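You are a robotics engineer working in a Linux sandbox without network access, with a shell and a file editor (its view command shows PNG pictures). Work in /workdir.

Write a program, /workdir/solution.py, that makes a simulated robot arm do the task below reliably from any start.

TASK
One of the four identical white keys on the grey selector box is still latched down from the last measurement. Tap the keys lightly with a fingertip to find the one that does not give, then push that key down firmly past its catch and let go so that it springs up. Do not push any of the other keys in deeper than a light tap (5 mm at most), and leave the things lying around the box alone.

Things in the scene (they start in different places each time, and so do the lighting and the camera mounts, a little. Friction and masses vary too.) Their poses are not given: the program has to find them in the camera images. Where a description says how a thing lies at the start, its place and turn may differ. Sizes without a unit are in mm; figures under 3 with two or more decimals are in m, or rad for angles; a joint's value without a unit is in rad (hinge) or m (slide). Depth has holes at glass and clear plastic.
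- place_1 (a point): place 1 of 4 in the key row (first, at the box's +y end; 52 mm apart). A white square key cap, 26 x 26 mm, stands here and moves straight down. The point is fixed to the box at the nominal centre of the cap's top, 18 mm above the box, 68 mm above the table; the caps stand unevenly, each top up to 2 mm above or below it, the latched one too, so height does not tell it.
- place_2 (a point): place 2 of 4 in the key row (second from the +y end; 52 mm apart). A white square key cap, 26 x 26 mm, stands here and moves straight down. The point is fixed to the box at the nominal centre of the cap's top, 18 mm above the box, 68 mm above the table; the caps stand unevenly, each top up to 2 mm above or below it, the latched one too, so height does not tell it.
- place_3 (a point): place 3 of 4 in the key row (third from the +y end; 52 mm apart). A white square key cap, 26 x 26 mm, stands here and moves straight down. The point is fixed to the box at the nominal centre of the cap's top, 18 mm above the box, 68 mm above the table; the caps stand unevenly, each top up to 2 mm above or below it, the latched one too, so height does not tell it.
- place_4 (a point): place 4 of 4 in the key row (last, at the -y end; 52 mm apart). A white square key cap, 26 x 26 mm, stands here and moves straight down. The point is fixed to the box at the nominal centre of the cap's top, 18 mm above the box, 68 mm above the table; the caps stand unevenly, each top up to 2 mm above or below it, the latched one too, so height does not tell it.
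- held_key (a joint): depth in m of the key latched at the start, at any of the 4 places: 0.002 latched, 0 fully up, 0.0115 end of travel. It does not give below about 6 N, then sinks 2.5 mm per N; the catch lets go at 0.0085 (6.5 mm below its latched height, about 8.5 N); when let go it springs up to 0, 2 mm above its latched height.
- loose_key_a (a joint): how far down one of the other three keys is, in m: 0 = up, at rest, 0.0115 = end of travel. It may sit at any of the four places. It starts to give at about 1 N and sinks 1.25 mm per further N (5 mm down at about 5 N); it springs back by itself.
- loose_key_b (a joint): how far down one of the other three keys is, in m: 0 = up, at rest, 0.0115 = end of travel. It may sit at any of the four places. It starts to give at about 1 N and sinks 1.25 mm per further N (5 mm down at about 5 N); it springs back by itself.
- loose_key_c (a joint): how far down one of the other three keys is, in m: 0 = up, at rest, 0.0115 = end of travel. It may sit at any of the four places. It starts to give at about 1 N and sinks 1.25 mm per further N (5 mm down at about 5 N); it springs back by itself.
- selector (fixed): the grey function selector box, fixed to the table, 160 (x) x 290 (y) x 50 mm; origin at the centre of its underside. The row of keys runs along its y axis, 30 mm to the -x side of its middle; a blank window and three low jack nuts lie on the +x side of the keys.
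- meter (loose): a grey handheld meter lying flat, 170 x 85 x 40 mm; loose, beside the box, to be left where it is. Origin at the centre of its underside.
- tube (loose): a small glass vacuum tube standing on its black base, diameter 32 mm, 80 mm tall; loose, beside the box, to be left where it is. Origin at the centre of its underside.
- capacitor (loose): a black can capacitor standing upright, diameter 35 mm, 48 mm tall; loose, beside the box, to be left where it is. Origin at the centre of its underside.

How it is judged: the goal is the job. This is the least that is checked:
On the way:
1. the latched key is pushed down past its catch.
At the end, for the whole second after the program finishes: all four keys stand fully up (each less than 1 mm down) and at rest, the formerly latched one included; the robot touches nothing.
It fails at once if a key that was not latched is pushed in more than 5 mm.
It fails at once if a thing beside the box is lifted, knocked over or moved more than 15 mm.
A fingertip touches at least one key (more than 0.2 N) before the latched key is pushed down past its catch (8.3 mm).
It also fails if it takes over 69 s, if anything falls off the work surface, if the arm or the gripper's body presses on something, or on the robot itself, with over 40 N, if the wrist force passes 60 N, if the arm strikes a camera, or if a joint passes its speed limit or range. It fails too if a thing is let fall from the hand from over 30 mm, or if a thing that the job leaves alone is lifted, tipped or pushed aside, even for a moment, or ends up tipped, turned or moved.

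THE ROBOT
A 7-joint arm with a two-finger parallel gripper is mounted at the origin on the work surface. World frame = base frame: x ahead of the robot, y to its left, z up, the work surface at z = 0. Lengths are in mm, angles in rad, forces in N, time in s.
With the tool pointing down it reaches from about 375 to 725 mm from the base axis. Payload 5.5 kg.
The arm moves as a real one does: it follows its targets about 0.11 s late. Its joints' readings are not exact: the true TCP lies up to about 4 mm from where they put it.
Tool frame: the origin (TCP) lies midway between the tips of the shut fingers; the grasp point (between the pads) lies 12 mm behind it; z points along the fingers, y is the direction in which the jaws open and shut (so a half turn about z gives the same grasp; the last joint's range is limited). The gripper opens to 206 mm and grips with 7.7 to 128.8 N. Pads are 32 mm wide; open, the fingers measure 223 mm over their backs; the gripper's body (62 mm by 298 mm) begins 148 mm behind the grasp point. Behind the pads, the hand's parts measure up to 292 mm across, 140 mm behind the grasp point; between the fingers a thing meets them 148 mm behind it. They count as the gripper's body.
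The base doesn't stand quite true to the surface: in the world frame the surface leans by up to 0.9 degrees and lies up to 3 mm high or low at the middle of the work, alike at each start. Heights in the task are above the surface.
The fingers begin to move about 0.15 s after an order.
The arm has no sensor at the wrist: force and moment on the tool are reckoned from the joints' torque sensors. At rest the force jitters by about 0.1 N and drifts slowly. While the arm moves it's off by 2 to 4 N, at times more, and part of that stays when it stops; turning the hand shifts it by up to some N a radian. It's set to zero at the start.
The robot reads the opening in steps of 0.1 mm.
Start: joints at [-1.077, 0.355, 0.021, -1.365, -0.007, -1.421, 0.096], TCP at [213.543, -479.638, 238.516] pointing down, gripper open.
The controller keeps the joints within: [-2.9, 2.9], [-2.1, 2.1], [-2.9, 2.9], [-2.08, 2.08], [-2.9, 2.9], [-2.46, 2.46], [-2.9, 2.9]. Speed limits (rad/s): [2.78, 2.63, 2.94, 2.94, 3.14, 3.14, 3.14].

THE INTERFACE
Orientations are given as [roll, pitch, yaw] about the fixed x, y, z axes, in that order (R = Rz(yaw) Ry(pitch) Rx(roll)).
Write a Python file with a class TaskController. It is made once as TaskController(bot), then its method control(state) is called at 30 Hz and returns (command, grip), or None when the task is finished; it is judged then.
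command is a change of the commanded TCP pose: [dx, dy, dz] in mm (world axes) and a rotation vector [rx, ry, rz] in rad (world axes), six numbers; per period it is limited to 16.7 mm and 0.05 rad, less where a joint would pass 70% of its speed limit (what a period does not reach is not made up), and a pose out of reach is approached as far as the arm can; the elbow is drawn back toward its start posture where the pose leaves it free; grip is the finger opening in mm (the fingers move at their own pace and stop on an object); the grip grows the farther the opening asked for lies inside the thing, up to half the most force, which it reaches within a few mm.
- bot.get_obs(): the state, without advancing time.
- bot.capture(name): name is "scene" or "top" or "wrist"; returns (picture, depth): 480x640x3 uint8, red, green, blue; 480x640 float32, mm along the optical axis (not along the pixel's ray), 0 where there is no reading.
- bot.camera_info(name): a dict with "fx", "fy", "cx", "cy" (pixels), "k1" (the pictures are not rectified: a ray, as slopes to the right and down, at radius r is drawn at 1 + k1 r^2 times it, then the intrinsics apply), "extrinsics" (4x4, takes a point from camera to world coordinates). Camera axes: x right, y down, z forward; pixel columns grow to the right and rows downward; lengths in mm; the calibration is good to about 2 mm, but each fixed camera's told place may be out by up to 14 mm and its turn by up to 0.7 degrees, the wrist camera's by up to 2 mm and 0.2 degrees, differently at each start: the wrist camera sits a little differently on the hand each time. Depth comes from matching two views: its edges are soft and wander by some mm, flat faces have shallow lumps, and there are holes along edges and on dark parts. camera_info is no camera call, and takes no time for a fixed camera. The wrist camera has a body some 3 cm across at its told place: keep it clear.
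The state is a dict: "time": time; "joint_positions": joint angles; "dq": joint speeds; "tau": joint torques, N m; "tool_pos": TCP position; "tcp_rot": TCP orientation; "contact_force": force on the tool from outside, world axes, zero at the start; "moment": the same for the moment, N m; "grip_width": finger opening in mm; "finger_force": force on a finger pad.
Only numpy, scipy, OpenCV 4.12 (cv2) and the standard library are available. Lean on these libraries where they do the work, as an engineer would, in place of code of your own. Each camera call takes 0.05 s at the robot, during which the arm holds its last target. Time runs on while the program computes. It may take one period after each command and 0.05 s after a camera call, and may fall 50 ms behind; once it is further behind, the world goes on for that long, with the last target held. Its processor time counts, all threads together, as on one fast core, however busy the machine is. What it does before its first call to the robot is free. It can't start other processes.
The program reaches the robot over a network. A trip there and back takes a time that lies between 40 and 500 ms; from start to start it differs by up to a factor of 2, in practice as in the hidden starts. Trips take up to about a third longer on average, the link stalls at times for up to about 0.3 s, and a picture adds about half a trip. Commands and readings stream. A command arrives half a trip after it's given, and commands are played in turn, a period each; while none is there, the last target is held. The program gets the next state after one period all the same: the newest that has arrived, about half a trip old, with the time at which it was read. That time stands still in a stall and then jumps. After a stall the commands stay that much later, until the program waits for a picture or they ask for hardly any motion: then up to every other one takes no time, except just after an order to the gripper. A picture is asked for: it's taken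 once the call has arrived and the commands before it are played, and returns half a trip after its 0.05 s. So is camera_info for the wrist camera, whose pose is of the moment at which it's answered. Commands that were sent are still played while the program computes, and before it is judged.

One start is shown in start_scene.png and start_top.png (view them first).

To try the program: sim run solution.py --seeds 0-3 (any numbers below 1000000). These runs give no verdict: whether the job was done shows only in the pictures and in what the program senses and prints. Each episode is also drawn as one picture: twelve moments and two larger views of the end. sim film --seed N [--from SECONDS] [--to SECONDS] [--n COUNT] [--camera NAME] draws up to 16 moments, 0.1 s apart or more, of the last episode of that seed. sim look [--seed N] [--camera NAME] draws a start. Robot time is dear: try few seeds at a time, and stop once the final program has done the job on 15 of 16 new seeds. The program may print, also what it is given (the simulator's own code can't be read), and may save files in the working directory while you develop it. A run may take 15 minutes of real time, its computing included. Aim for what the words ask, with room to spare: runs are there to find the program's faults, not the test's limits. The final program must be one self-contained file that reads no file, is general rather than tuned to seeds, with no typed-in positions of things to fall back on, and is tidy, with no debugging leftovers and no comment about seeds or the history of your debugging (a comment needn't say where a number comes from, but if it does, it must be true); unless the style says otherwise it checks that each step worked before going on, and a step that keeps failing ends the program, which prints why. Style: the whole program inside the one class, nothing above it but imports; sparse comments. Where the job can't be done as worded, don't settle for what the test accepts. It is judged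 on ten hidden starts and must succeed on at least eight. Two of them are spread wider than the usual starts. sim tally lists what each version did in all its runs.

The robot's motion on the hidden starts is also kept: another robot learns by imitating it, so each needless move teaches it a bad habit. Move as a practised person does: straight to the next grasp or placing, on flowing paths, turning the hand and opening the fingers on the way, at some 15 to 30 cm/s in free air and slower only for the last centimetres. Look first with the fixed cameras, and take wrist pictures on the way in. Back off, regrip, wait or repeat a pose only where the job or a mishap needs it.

View /workdir/start_scene.png

View /workdir/start_top.png

```bash
cd /workdir; ls -la; sim --help; sim run --help; sim look --help; sim film --help; nproc; python3 -c "import cv2, scipy; print(cv2.__version__)"
```

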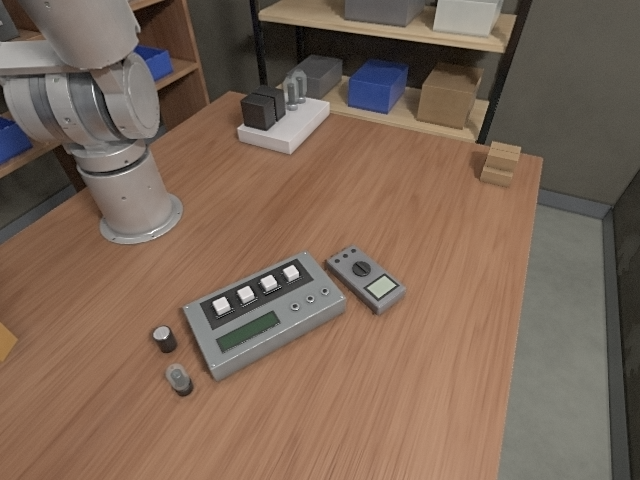

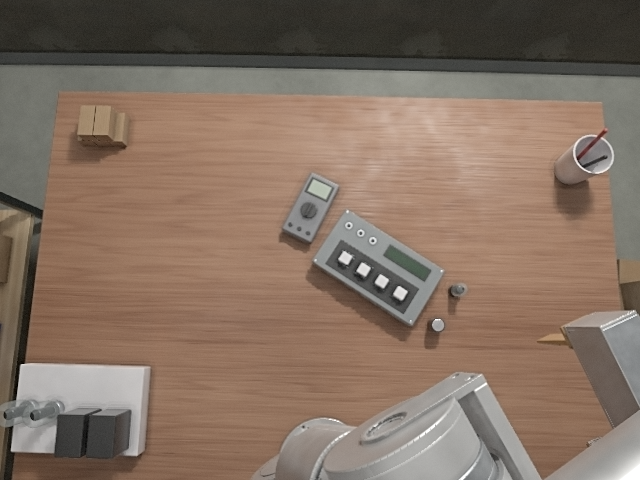

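```text
total 772
drwxr-xr-x  3 agent agent   4096 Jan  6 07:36 .
drwxr-xr-x 23 root  root    4096 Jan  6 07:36 ..
drwxr-xr-x  2 agent agent   4096 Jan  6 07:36 pics
-rw-r--r--  1 agent agent 399175 Jan  1  1970 start_scene.png
-rw-r--r--  1 agent agent 376276 Jan  1  1970 start_top.png
usage: sim [-h] {run,look,film,tally} ...

positional arguments:
  {run,look,film,tally}

options:
  -h, --help            show this help message and exit
usage: sim run [-h] [--seeds SEEDS] [--film] program

positional arguments:
  program

options:
  -h, --help     show this help message and exit
  --seeds SEEDS
  --film
usage: sim look [-h] [--seed SEED] [--camera CAMERA]

options:
  -h, --help       show this help message and exit
  --seed SEED
  --camera CAMERA
usage: sim film [-h] [--seed SEED] [--from START] [--to STOP] [--n N]
                [--camera CAMERA]

options:
  -h, --help       show this help message and exit
  --seed SEED
  --from START
  --to STOP
  --n N
  --camera CAMERA
4
4.12.0
```

```bash
cd /workdir; mkdir -p d; cat > probe.py <<'E'
import numpy as np, pickle, time
class TaskController:
    def __init__(s, bot):
        s.bot=bot
    def control(s, st):
        b=s.bot
        print(st)
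        o={}
        for n in ['top','scene','wrist']:
            o[n]=(b.capture(n), b.camera_info(n)); print(n,b.get_obs()['time'],o[n][1])
        import glob
        pickle.dump(o,open('/workdir/d/p%d.pkl'%len(glob.glob('/workdir/d/p*.pkl')),'wb'))
        return None
E
sim run probe.py --seeds 0-2; ls d pics
```

```text
seed 0: ran (2.1 s)
  peaks (forces smoothed over 0.04 s; joint_speed as a share of its limit): {'wrist_N': 0.08, 'joint_speed': 0.0}
  printed:
    {'time': 0.0, 'joint_positions': array([-1.07751332,  0.35516999,  0.02126166, -1.3659264 , -0.00733442,
           -1.42151768,  0.0955109 ]), 'dq': array([-0.00073232, -0.00042936, -0.0006135 , -0.00062284,  0.00016524,
            0.00183274,  0.00014838]), 'tau': array([ 6.80346381e-01, -7.29496119e+01, -3.17054975e+00,  3.80203824e+01,
           -2.08863116e+00,  8.34969838e-02,  2.09507676e-02]), 'tool_pos': array([ 213.39422691, -479.25567316,  238.10500402]), 'tcp_rot': array([-3.14154185e+00,  9.52776213e-04, -1.15199143e+00]), 'contact_force': array([0., 0., 0.]), 'moment': array([-0.0016267 , -0.00105221, -0.00244682]), 'finger_force': 0.0, 'grip_width': 205.547}
    top 0.1667 {'fx': 478.32110583667605, 'fy': 478.32110583667605, 'cx': 318.9422409061611, 'cy': 244.84219187356453, 'k1': -0.02380473880936111, 'extrinsics': array([[-1.29594384e-02, -9.85482818e-01,  1.69279851e-01,
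             3.46427870e+02],
           [-9.99913986e-01,  1.24306655e-02, -4.18311120e-03,
             1.31550984e+01],
           [ 2.01812301e-03, -1.69319501e-01, -9.85559148e-01,
             1.19717416e+03],
           [ 0.00000000e+00,  0.00000000e+00,  0.00000000e+00,
             1.00000000e+00]])}
    scene 0.3917 {'fx': 379.65194686011046, 'fy': 379.65194686011046, 'cx': 317.2865082054291, 'cy': 241.45400349484268, 'k1': 0.005261399841401004, 'extrinsics': array([[ 8.88738035e-01,  3.38599169e-01, -3.09023152e-01,
             7.84322833e+02],
           [ 4.58218329e-01, -6.75931684e-01,  5.77193487e-01,
            -4.68060486e+02],
           [-1.34413049e-02, -6.54573877e-01, -7.55878542e-01,
             7.11690626e+02],
           [ 0.00000000e+00,  0.00000000e+00,  0.00000000e+00,
             1.00000000e+00]])}
    wrist 0.7417 {'fx': 526.0386899137045, 'fy': 526.0386899137045, 'cx': 330.627825739158, 'cy': 235.8447206879817, 'k1': -0.03264747041969376, 'extrinsics': array([[-9.13739964e-01, -3.99022583e-01, -7.65523145e-02,
             2.41230980e+02],
           [-4.06299439e-01,  8.97471739e-01,  1.71654431e-01,
            -5.42378814e+02],
           [ 2.09544544e-04,  1.87950676e-01, -9.82178446e-01,
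             4.94811491e+02],
           [ 0.00000000e+00,  0.00000000e+00,  0.00000000e+00,
             1.00000000e+00]])}
seed 1: ran (2.32 s)
  peaks (forces smoothed over 0.04 s; joint_speed as a share of its limit): {'wrist_N': 0.08, 'joint_speed': 0.0}
  printed:
    {'time': 0.0, 'joint_positions': array([-1.07750647,  0.35517628,  0.0212521 , -1.36593322, -0.00733248,
           -1.42149955,  0.09549735]), 'dq': array([-6.21110735e-04, -1.46929733e-04,  8.37415844e-04,  3.50609705e-05,
            2.60700606e-04,  1.25548519e-03,  3.66253689e-04]), 'tau': array([ 6.83428809e-01, -7.29266757e+01, -3.15952349e+00,  3.80476854e+01,
           -2.06819990e+00,  9.23060856e-02,  2.05916486e-02]), 'tool_pos': array([ 213.39545396, -479.25878873,  238.09958501]), 'tcp_rot': array([-3.14154263e+00,  9.47718559e-04, -1.15198023e+00]), 'contact_force': array([0., 0., 0.]), 'moment': array([ 0.00241454, -0.00552436,  0.00163444]), 'finger_force': 0.0, 'grip_width': 205.547}
    top 0.2083 {'fx': 478.32110583667605, 'fy': 478.32110583667605, 'cx': 318.9422409061611, 'cy': 244.84219187356453, 'k1': -0.02380473880936111, 'extrinsics': array([[-1.96714498e-02, -9.83801283e-01,  1.78179882e-01,
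             3.19234446e+02],
           [-9.99767179e-01,  2.09362980e-02,  5.22105469e-03,
             2.67586983e+01],
           [-8.86690742e-03, -1.78035693e-01, -9.83984080e-01,
             1.21225048e+03],
           [ 0.00000000e+00,  0.00000000e+00,  0.00000000e+00,
             1.00000000e+00]])}
    scene 0.4917 {'fx': 379.65194686011046, 'fy': 379.65194686011046, 'cx': 317.2865082054291, 'cy': 241.45400349484268, 'k1': 0.005261399841401004, 'extrinsics': array([[ 8.92954384e-01,  3.23121931e-01, -3.13408178e-01,
             7.89937378e+02],
           [ 4.50133302e-01, -6.46419127e-01,  6.16053831e-01,
            -4.87172050e+02],
           [-3.53253752e-03, -6.91183427e-01, -7.22670735e-01,
             6.65586285e+02],
           [ 0.00000000e+00,  0.00000000e+00,  0.00000000e+00,
             1.00000000e+00]])}
    wrist 0.9417 {'fx': 526.0386899137045, 'fy': 526.0386899137045, 'cx': 330.627825739158, 'cy': 235.8447206879817, 'k1': -0.03264747041969376, 'extrinsics': array([[-9.13740006e-01, -3.99022493e-01, -7.65522745e-02,
             2.41231834e+02],
           [-4.06299344e-01,  8.97471802e-01,  1.71654325e-01,
            -5.42378722e+02],
           [ 2.09570943e-04,  1.87950563e-01, -9.82178467e-01,
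             4.94809137e+02],
           [ 0.00000000e+00,  0.00000000e+00,  0.00000000e+00,
             1.00000000e+00]])}
seed 2: ran (2.33 s)
  peaks (forces smoothed over 0.04 s; joint_speed as a share of its limit): {'wrist_N': 0.08, 'joint_speed': 0.0}
  printed:
    {'time': 0.0, 'joint_positions': array([-1.07749724,  0.35517651,  0.02125651, -1.36592703, -0.00733994,
           -1.42149405,  0.09550192]), 'dq': array([ 0.00050224,  0.0001565 ,  0.00047207, -0.00117726,  0.00016682,
            0.00086745,  0.00013118]), 'tau': array([ 6.79932604e-01, -7.29477285e+01, -3.19380343e+00,  3.80201322e+01,
           -2.08234755e+00,  8.50536300e-02, -3.85834233e-03]), 'tool_pos': array([ 213.40203752, -479.26305254,  238.10194959]), 'tcp_rot': array([-3.14154736e+00,  9.35730929e-04, -1.15197037e+00]), 'contact_force': array([0., 0., 0.]), 'moment': array([ 0.00060809,  0.00317247, -0.00172784]), 'finger_force': 0.0, 'grip_width': 205.547}
    top 0.2 {'fx': 478.32110583667605, 'fy': 478.32110583667605, 'cx': 318.9422409061611, 'cy': 244.84219187356453, 'k1': -0.02380473880936111, 'extrinsics': array([[ 1.34229581e-02, -9.84140916e-01,  1.76879849e-01,
             3.37872982e+02],
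           [-9.99563726e-01, -1.78611293e-02, -2.35231213e-02,
             3.98987523e+01],
           [ 2.63093400e-02, -1.76486931e-01, -9.83951311e-01,
             1.22623054e+03],
           [ 0.00000000e+00,  0.00000000e+00,  0.00000000e+00,
             1.00000000e+00]])}
    scene 0.5 {'fx': 379.65194686011046, 'fy': 379.65194686011046, 'cx': 317.2865082054291, 'cy': 241.45400349484268, 'k1': 0.005261399841401004, 'extrinsics': array([[ 8.83832759e-01,  3.40019618e-01, -3.21288521e-01,
             8.00758133e+02],
           [ 4.67091663e-01, -6.79292211e-01,  5.66027800e-01,
            -4.55474455e+02],
           [-2.57882339e-02, -6.50345102e-01, -7.59201038e-01,
             6.89288293e+02],
           [ 0.00000000e+00,  0.00000000e+00,  0.00000000e+00,
             1.00000000e+00]])}
    wrist 0.9583 {'fx': 526.0386899137045, 'fy': 526.0386899137045, 'cx': 330.627825739158, 'cy': 235.8447206879817, 'k1': -0.03264747041969376, 'extrinsics': array([[-9.13739961e-01, -3.99022600e-01, -7.65522546e-02,
             2.41231447e+02],
           [-4.06299445e-01,  8.97471766e-01,  1.71654274e-01,
            -5.42381356e+02],
           [ 2.09552452e-04,  1.87950508e-01, -9.82178478e-01,
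             4.94807859e+02],
           [ 0.00000000e+00,  0.00000000e+00,  0.00000000e+00,
             1.00000000e+00]])}
3 run
d:
p0.pkl
p1.pkl
p2.pkl

pics:
```

```bash
cd /workdir; cat > v.py <<'E'
import pickle,numpy as np,cv2
rows=[]
for i in range(3):
    o=pickle.load(open(f'd/p{i}.pkl','rb'))
    rows.append(np.hstack([o[n][0][0][...,::-1] for n in ['top','scene','wrist']]))
cv2.imwrite('a.png',np.vstack(rows))
o=pickle.load(open('d/p0.pkl','rb'))
def cloud(d,c):
    v,u=np.mgrid[:480,:640]
    K=np.array([[c['fx'],0,c['cx']],[0,c['fy'],c['cy']],[0,0,1]])
    r=cv2.undistortPoints(np.stack([u,v],-1).reshape(-1,1,2).astype(float),K,np.array([c['k1'],0,0,0])).reshape(480,640,2)
    p=np.dstack([r*d[...,None],d]);E=c['extrinsics']
    return p@E[:3,:3].T+E[:3,3]
ims=[]
for n in ['top','scene','wrist']:
    (im,d),c=o[n];P=cloud(d,c)
    z=cv2.applyColorMap(np.clip((P[...,2]+20)*2.2,0,255).astype(np.uint8),cv2.COLORMAP_JET);z[d==0]=0
    ims.append(z)
cv2.imwrite('b.png',np.hstack(ims))
E
python3 v.py
```

View /workdir/a.png

View /workdir/b.png

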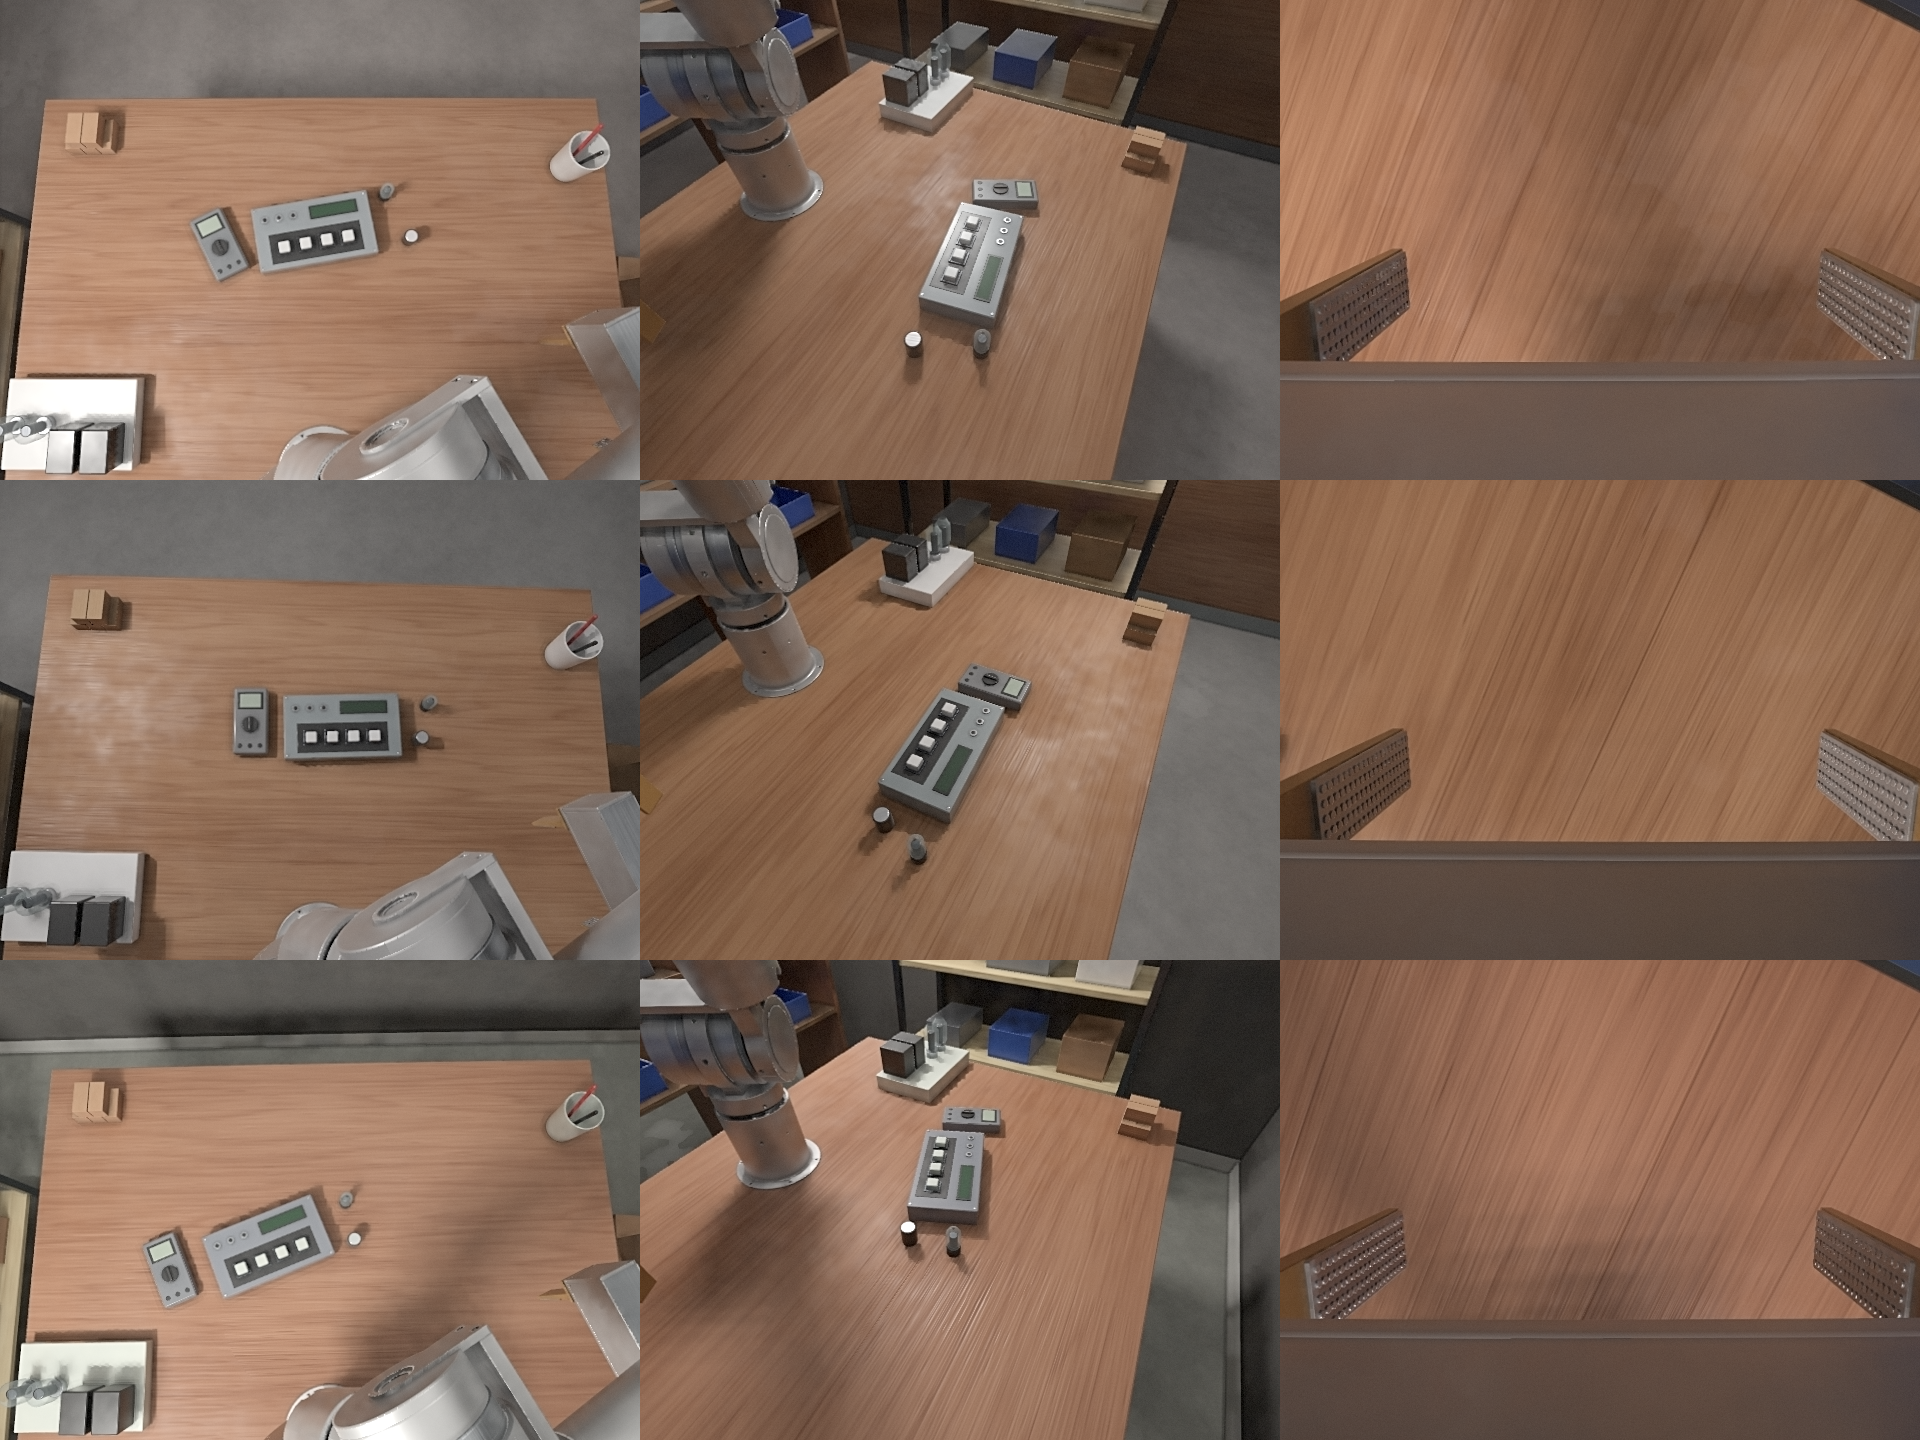

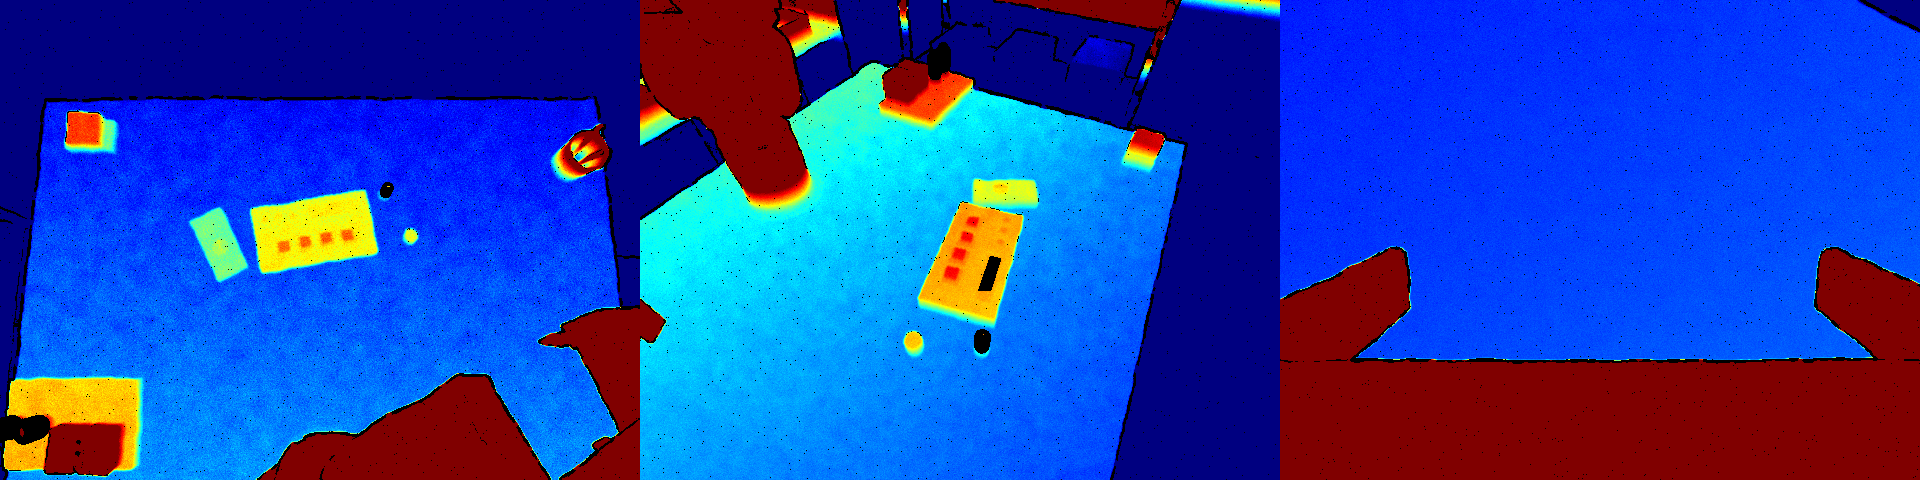

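```bash
cd /workdir; cat > exp.py <<'E'
import itertools, pickle, glob
import cv2, numpy as np
from scipy.spatial.transform import Rotation as R
class TaskController:
    def __init__(s, bot):
        s.bot=bot; s.g=None; s.log=[]; s.pics=[]; s.tag=''; s.grip=206
    def control(s, st):
        s.st=st
        if s.g is None:
            s.pos=np.array(st['tool_pos']); s.rot=R.from_euler('xyz',st['tcp_rot']); s.g=s.run()
        c=next(s.g,None)
        s.log.append((s.tag,s.pos.copy(),st))
        if c is None:
            pickle.dump((s.log,s.pics),open('/workdir/d/e%d.pkl'%len(glob.glob('/workdir/d/e*.pkl')),'wb')); return None
        return c,s.grip
    def cloud(s,n):
        im,d=s.bot.capture(n); c=s.bot.camera_info(n)
        s.pics.append((n,im,d,c,s.bot.get_obs(),s.tag))
        v,u=np.mgrid[:480,:640]
        x=(u-c['cx'])/c['fx'];y=(v-c['cy'])/c['fy'];k=1-c['k1']*(x*x+y*y)
        E=c['extrinsics']
        P=np.dstack([x*k*d,y*k*d,d])@E[:3,:3].T+E[:3,3]; P[d==0]=np.nan
        return P
    def keys(s,P):
        z=np.nan_to_num(P[...,2]); r=np.hypot(P[...,0],P[...,1])
        m=(r>350)&(r<750)&(abs(z)<25)&(P[...,0]>250)
        q=P[m][::20]; A=np.c_[q[:,:2],np.ones(len(q))]
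        w=np.linalg.lstsq(A,q[:,2],rcond=None)[0]
        for _ in range(2):
            g=abs(A@w-q[:,2])<4; w=np.linalg.lstsq(A[g],q[g,2],rcond=None)[0]
        h=np.nan_to_num(P[...,2]-P[...,:2]@w[:2]-w[2])
        n,l,stt,_=cv2.connectedComponentsWithStats(((h>60)&(h<80)&(r>300)).astype(np.uint8))
        C=[np.median(P[l==i],0) for i in range(1,n) if stt[i,4]>30]
        best=None
        for a,b in itertools.permutations(C,2):
            if a[1]<b[1] and abs(np.linalg.norm(a-b)-156)<12:
                row=[min(C,key=lambda c:np.linalg.norm(c-(a+(b-a)*t/3))) for t in range(4)]
                e=max(np.linalg.norm(row[t]-(a+(b-a)*t/3)) for t in range(4))
                if best is None or e<best[0]: best=(e,np.array(row))
        print(w,best); return best[1]
    def to(s,p,r=None):
        r=s.rot if r is None else r
        c=np.r_[p-s.pos,(r*s.rot.inv()).as_rotvec()]; s.pos=np.array(p,float); s.rot=r; return c
    def move(s,p,T):
        a=s.pos.copy(); n=int(T*30)
        for i in range(1,n+1):
            t=i/n; yield s.to(a+(p-a)*t**3*(10-15*t+6*t*t))
    def hold(s,n):
        for _ in range(n): yield np.zeros(6)
    def run(s):
        K=s.keys(s.cloud('top')); d=K[3]-K[0]; yaw=np.arctan2(d[1],d[0])-np.pi/2
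        ex=np.array([np.cos(yaw),np.sin(yaw),0])
        v=K[0]-30*ex+[0,0,70]; a=s.pos.copy(); y0=s.st['tcp_rot'][2]
        pol=lambda p:np.array([np.hypot(p[0],p[1]),np.arctan2(p[1],p[0]),p[2]])
        s.grip=0; n=90; s.tag='go'
        for i in range(1,n+1):
            t=i/n;t=t**3*(10-15*t+6*t*t); q=pol(a)+(pol(v)-pol(a))*t
            yield s.to(np.array([q[0]*np.cos(q[1]),q[0]*np.sin(q[1]),q[2]]),R.from_euler('xyz',[np.pi,0,y0+(yaw-y0)*t]))
        yield from s.hold(5)
        K=s.keys(s.cloud('wrist')); s.cloud('wrist')
        for k in range(4):
            s.tag='a%d'%k
            yield from s.move(K[k]+[0,0,10],1.0)
            s.cloud('wrist')
            s.tag='d%d'%k
            sp=[3,3,6,6][k]/30; F=[]
            while s.pos[2]>K[k][2]-3:
                F.append(s.st['contact_force'][2])
                if len(F)>30 and F[-1]-np.median(F[20:30])>4: break
                yield s.to(s.pos-[0,0,sp])
            s.tag='h%d'%k
            yield from s.hold(20)
            s.cloud('wrist')
            s.tag='u%d'%k
            yield from s.move(K[k]+[0,0,12],0.7)
E
sim run exp.py --seeds 0-1
cat > pl.py <<'E'
import pickle,sys,numpy as np,matplotlib; matplotlib.use('Agg'); import matplotlib.pyplot as plt
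fs=sys.argv[1:]
fig,ax=plt.subplots(2*len(fs),1,figsize=(18,7*len(fs)))
for j,f in enumerate(fs):
    L,_=pickle.load(open(f,'rb'))
    t=np.array([l[2]['time'] for l in L]);F=np.array([l[2]['contact_force'] for l in L]);p=np.array([l[2]['tool_pos'] for l in L]);c=np.array([l[1] for l in L])
    ax[2*j].plot(t,F,'.-');ax[2*j].grid();ax[2*j+1].plot(t,p[:,2],'.-',t,c[:,2]);ax[2*j+1].set_ylim(50,90);ax[2*j+1].grid()
plt.tight_layout();plt.savefig('a.png')
E
python3 pl.py d/e0.pkl d/e1.pkl; ls pics
```

```text
seed 0: ran (30.64 s, 0.05 s of it while the program computed)
  peaks (forces smoothed over 0.04 s; joint_speed as a share of its limit): {'wrist_N': 7.15, 'joint_speed': 0.18}
  printed:
    [-1.64830529e-02  1.25250560e-03  1.11836024e+01] (np.float64(3.6170776867307817), array([[563.38576809, -59.20987312,  69.44216824],
           [558.69722166,  -8.6459321 ,  69.15585297],
           [548.27826589,  43.8759801 ,  69.29716017],
           [538.6298388 ,  94.22427923,  67.9265284 ]]))
    [-1.86322540e-02  5.73082547e-03  8.42882100e+00] (np.float64(1.0460754829275114), array([[551.93687686, -62.78666373,  66.67000907],
           [543.36609109, -11.66873083,  66.09365913],
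           [535.0820878 ,  38.55076957,  67.00787251],
           [526.04750708,  89.72213341,  65.82004815]]))
seed 1: ran (31.72 s, 0.05 s of it while the program computed)
  peaks (forces smoothed over 0.04 s; joint_speed as a share of its limit): {'wrist_N': 7.71, 'joint_speed': 0.23}
  printed:
    [-0.01721235  0.00999715  1.15968728] (np.float64(3.4821509086050266), array([[434.50222656,  78.20779957,  60.57416517],
           [418.58095255, 126.23454635,  63.33924316],
           [396.30964881, 173.94608001,  61.31724368],
           [377.73189748, 221.50856891,  63.63455143]]))
    [-2.01715277e-02  2.16719273e-03  7.89243280e+00] (np.float64(1.575359014261256), array([[439.82839818,  59.01058178,  65.4899575 ],
           [422.0240498 , 107.34430436,  67.99977632],
           [403.674329  , 154.78166669,  66.61504247],
           [385.24719958, 202.96891455,  68.5602978 ]]))
seed 0 drawn, picture: /workdir/pics/film_5_0.png
seed 1 drawn, picture: /workdir/pics/film_5_1.png
2 run
film_5_0.png
film_5_1.png
Traceback (most recent call last):
  File "/workdir/pl.py", line 1, in <module>
    import pickle,sys,numpy as np,matplotlib; matplotlib.use('Agg'); import matplotlib.pyplot as plt
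    ^^^^^^^^^^^^^^^^^^^^^^^^^^^^^^^^^^^^^^^^
ModuleNotFoundError: No module named 'matplotlib'
```

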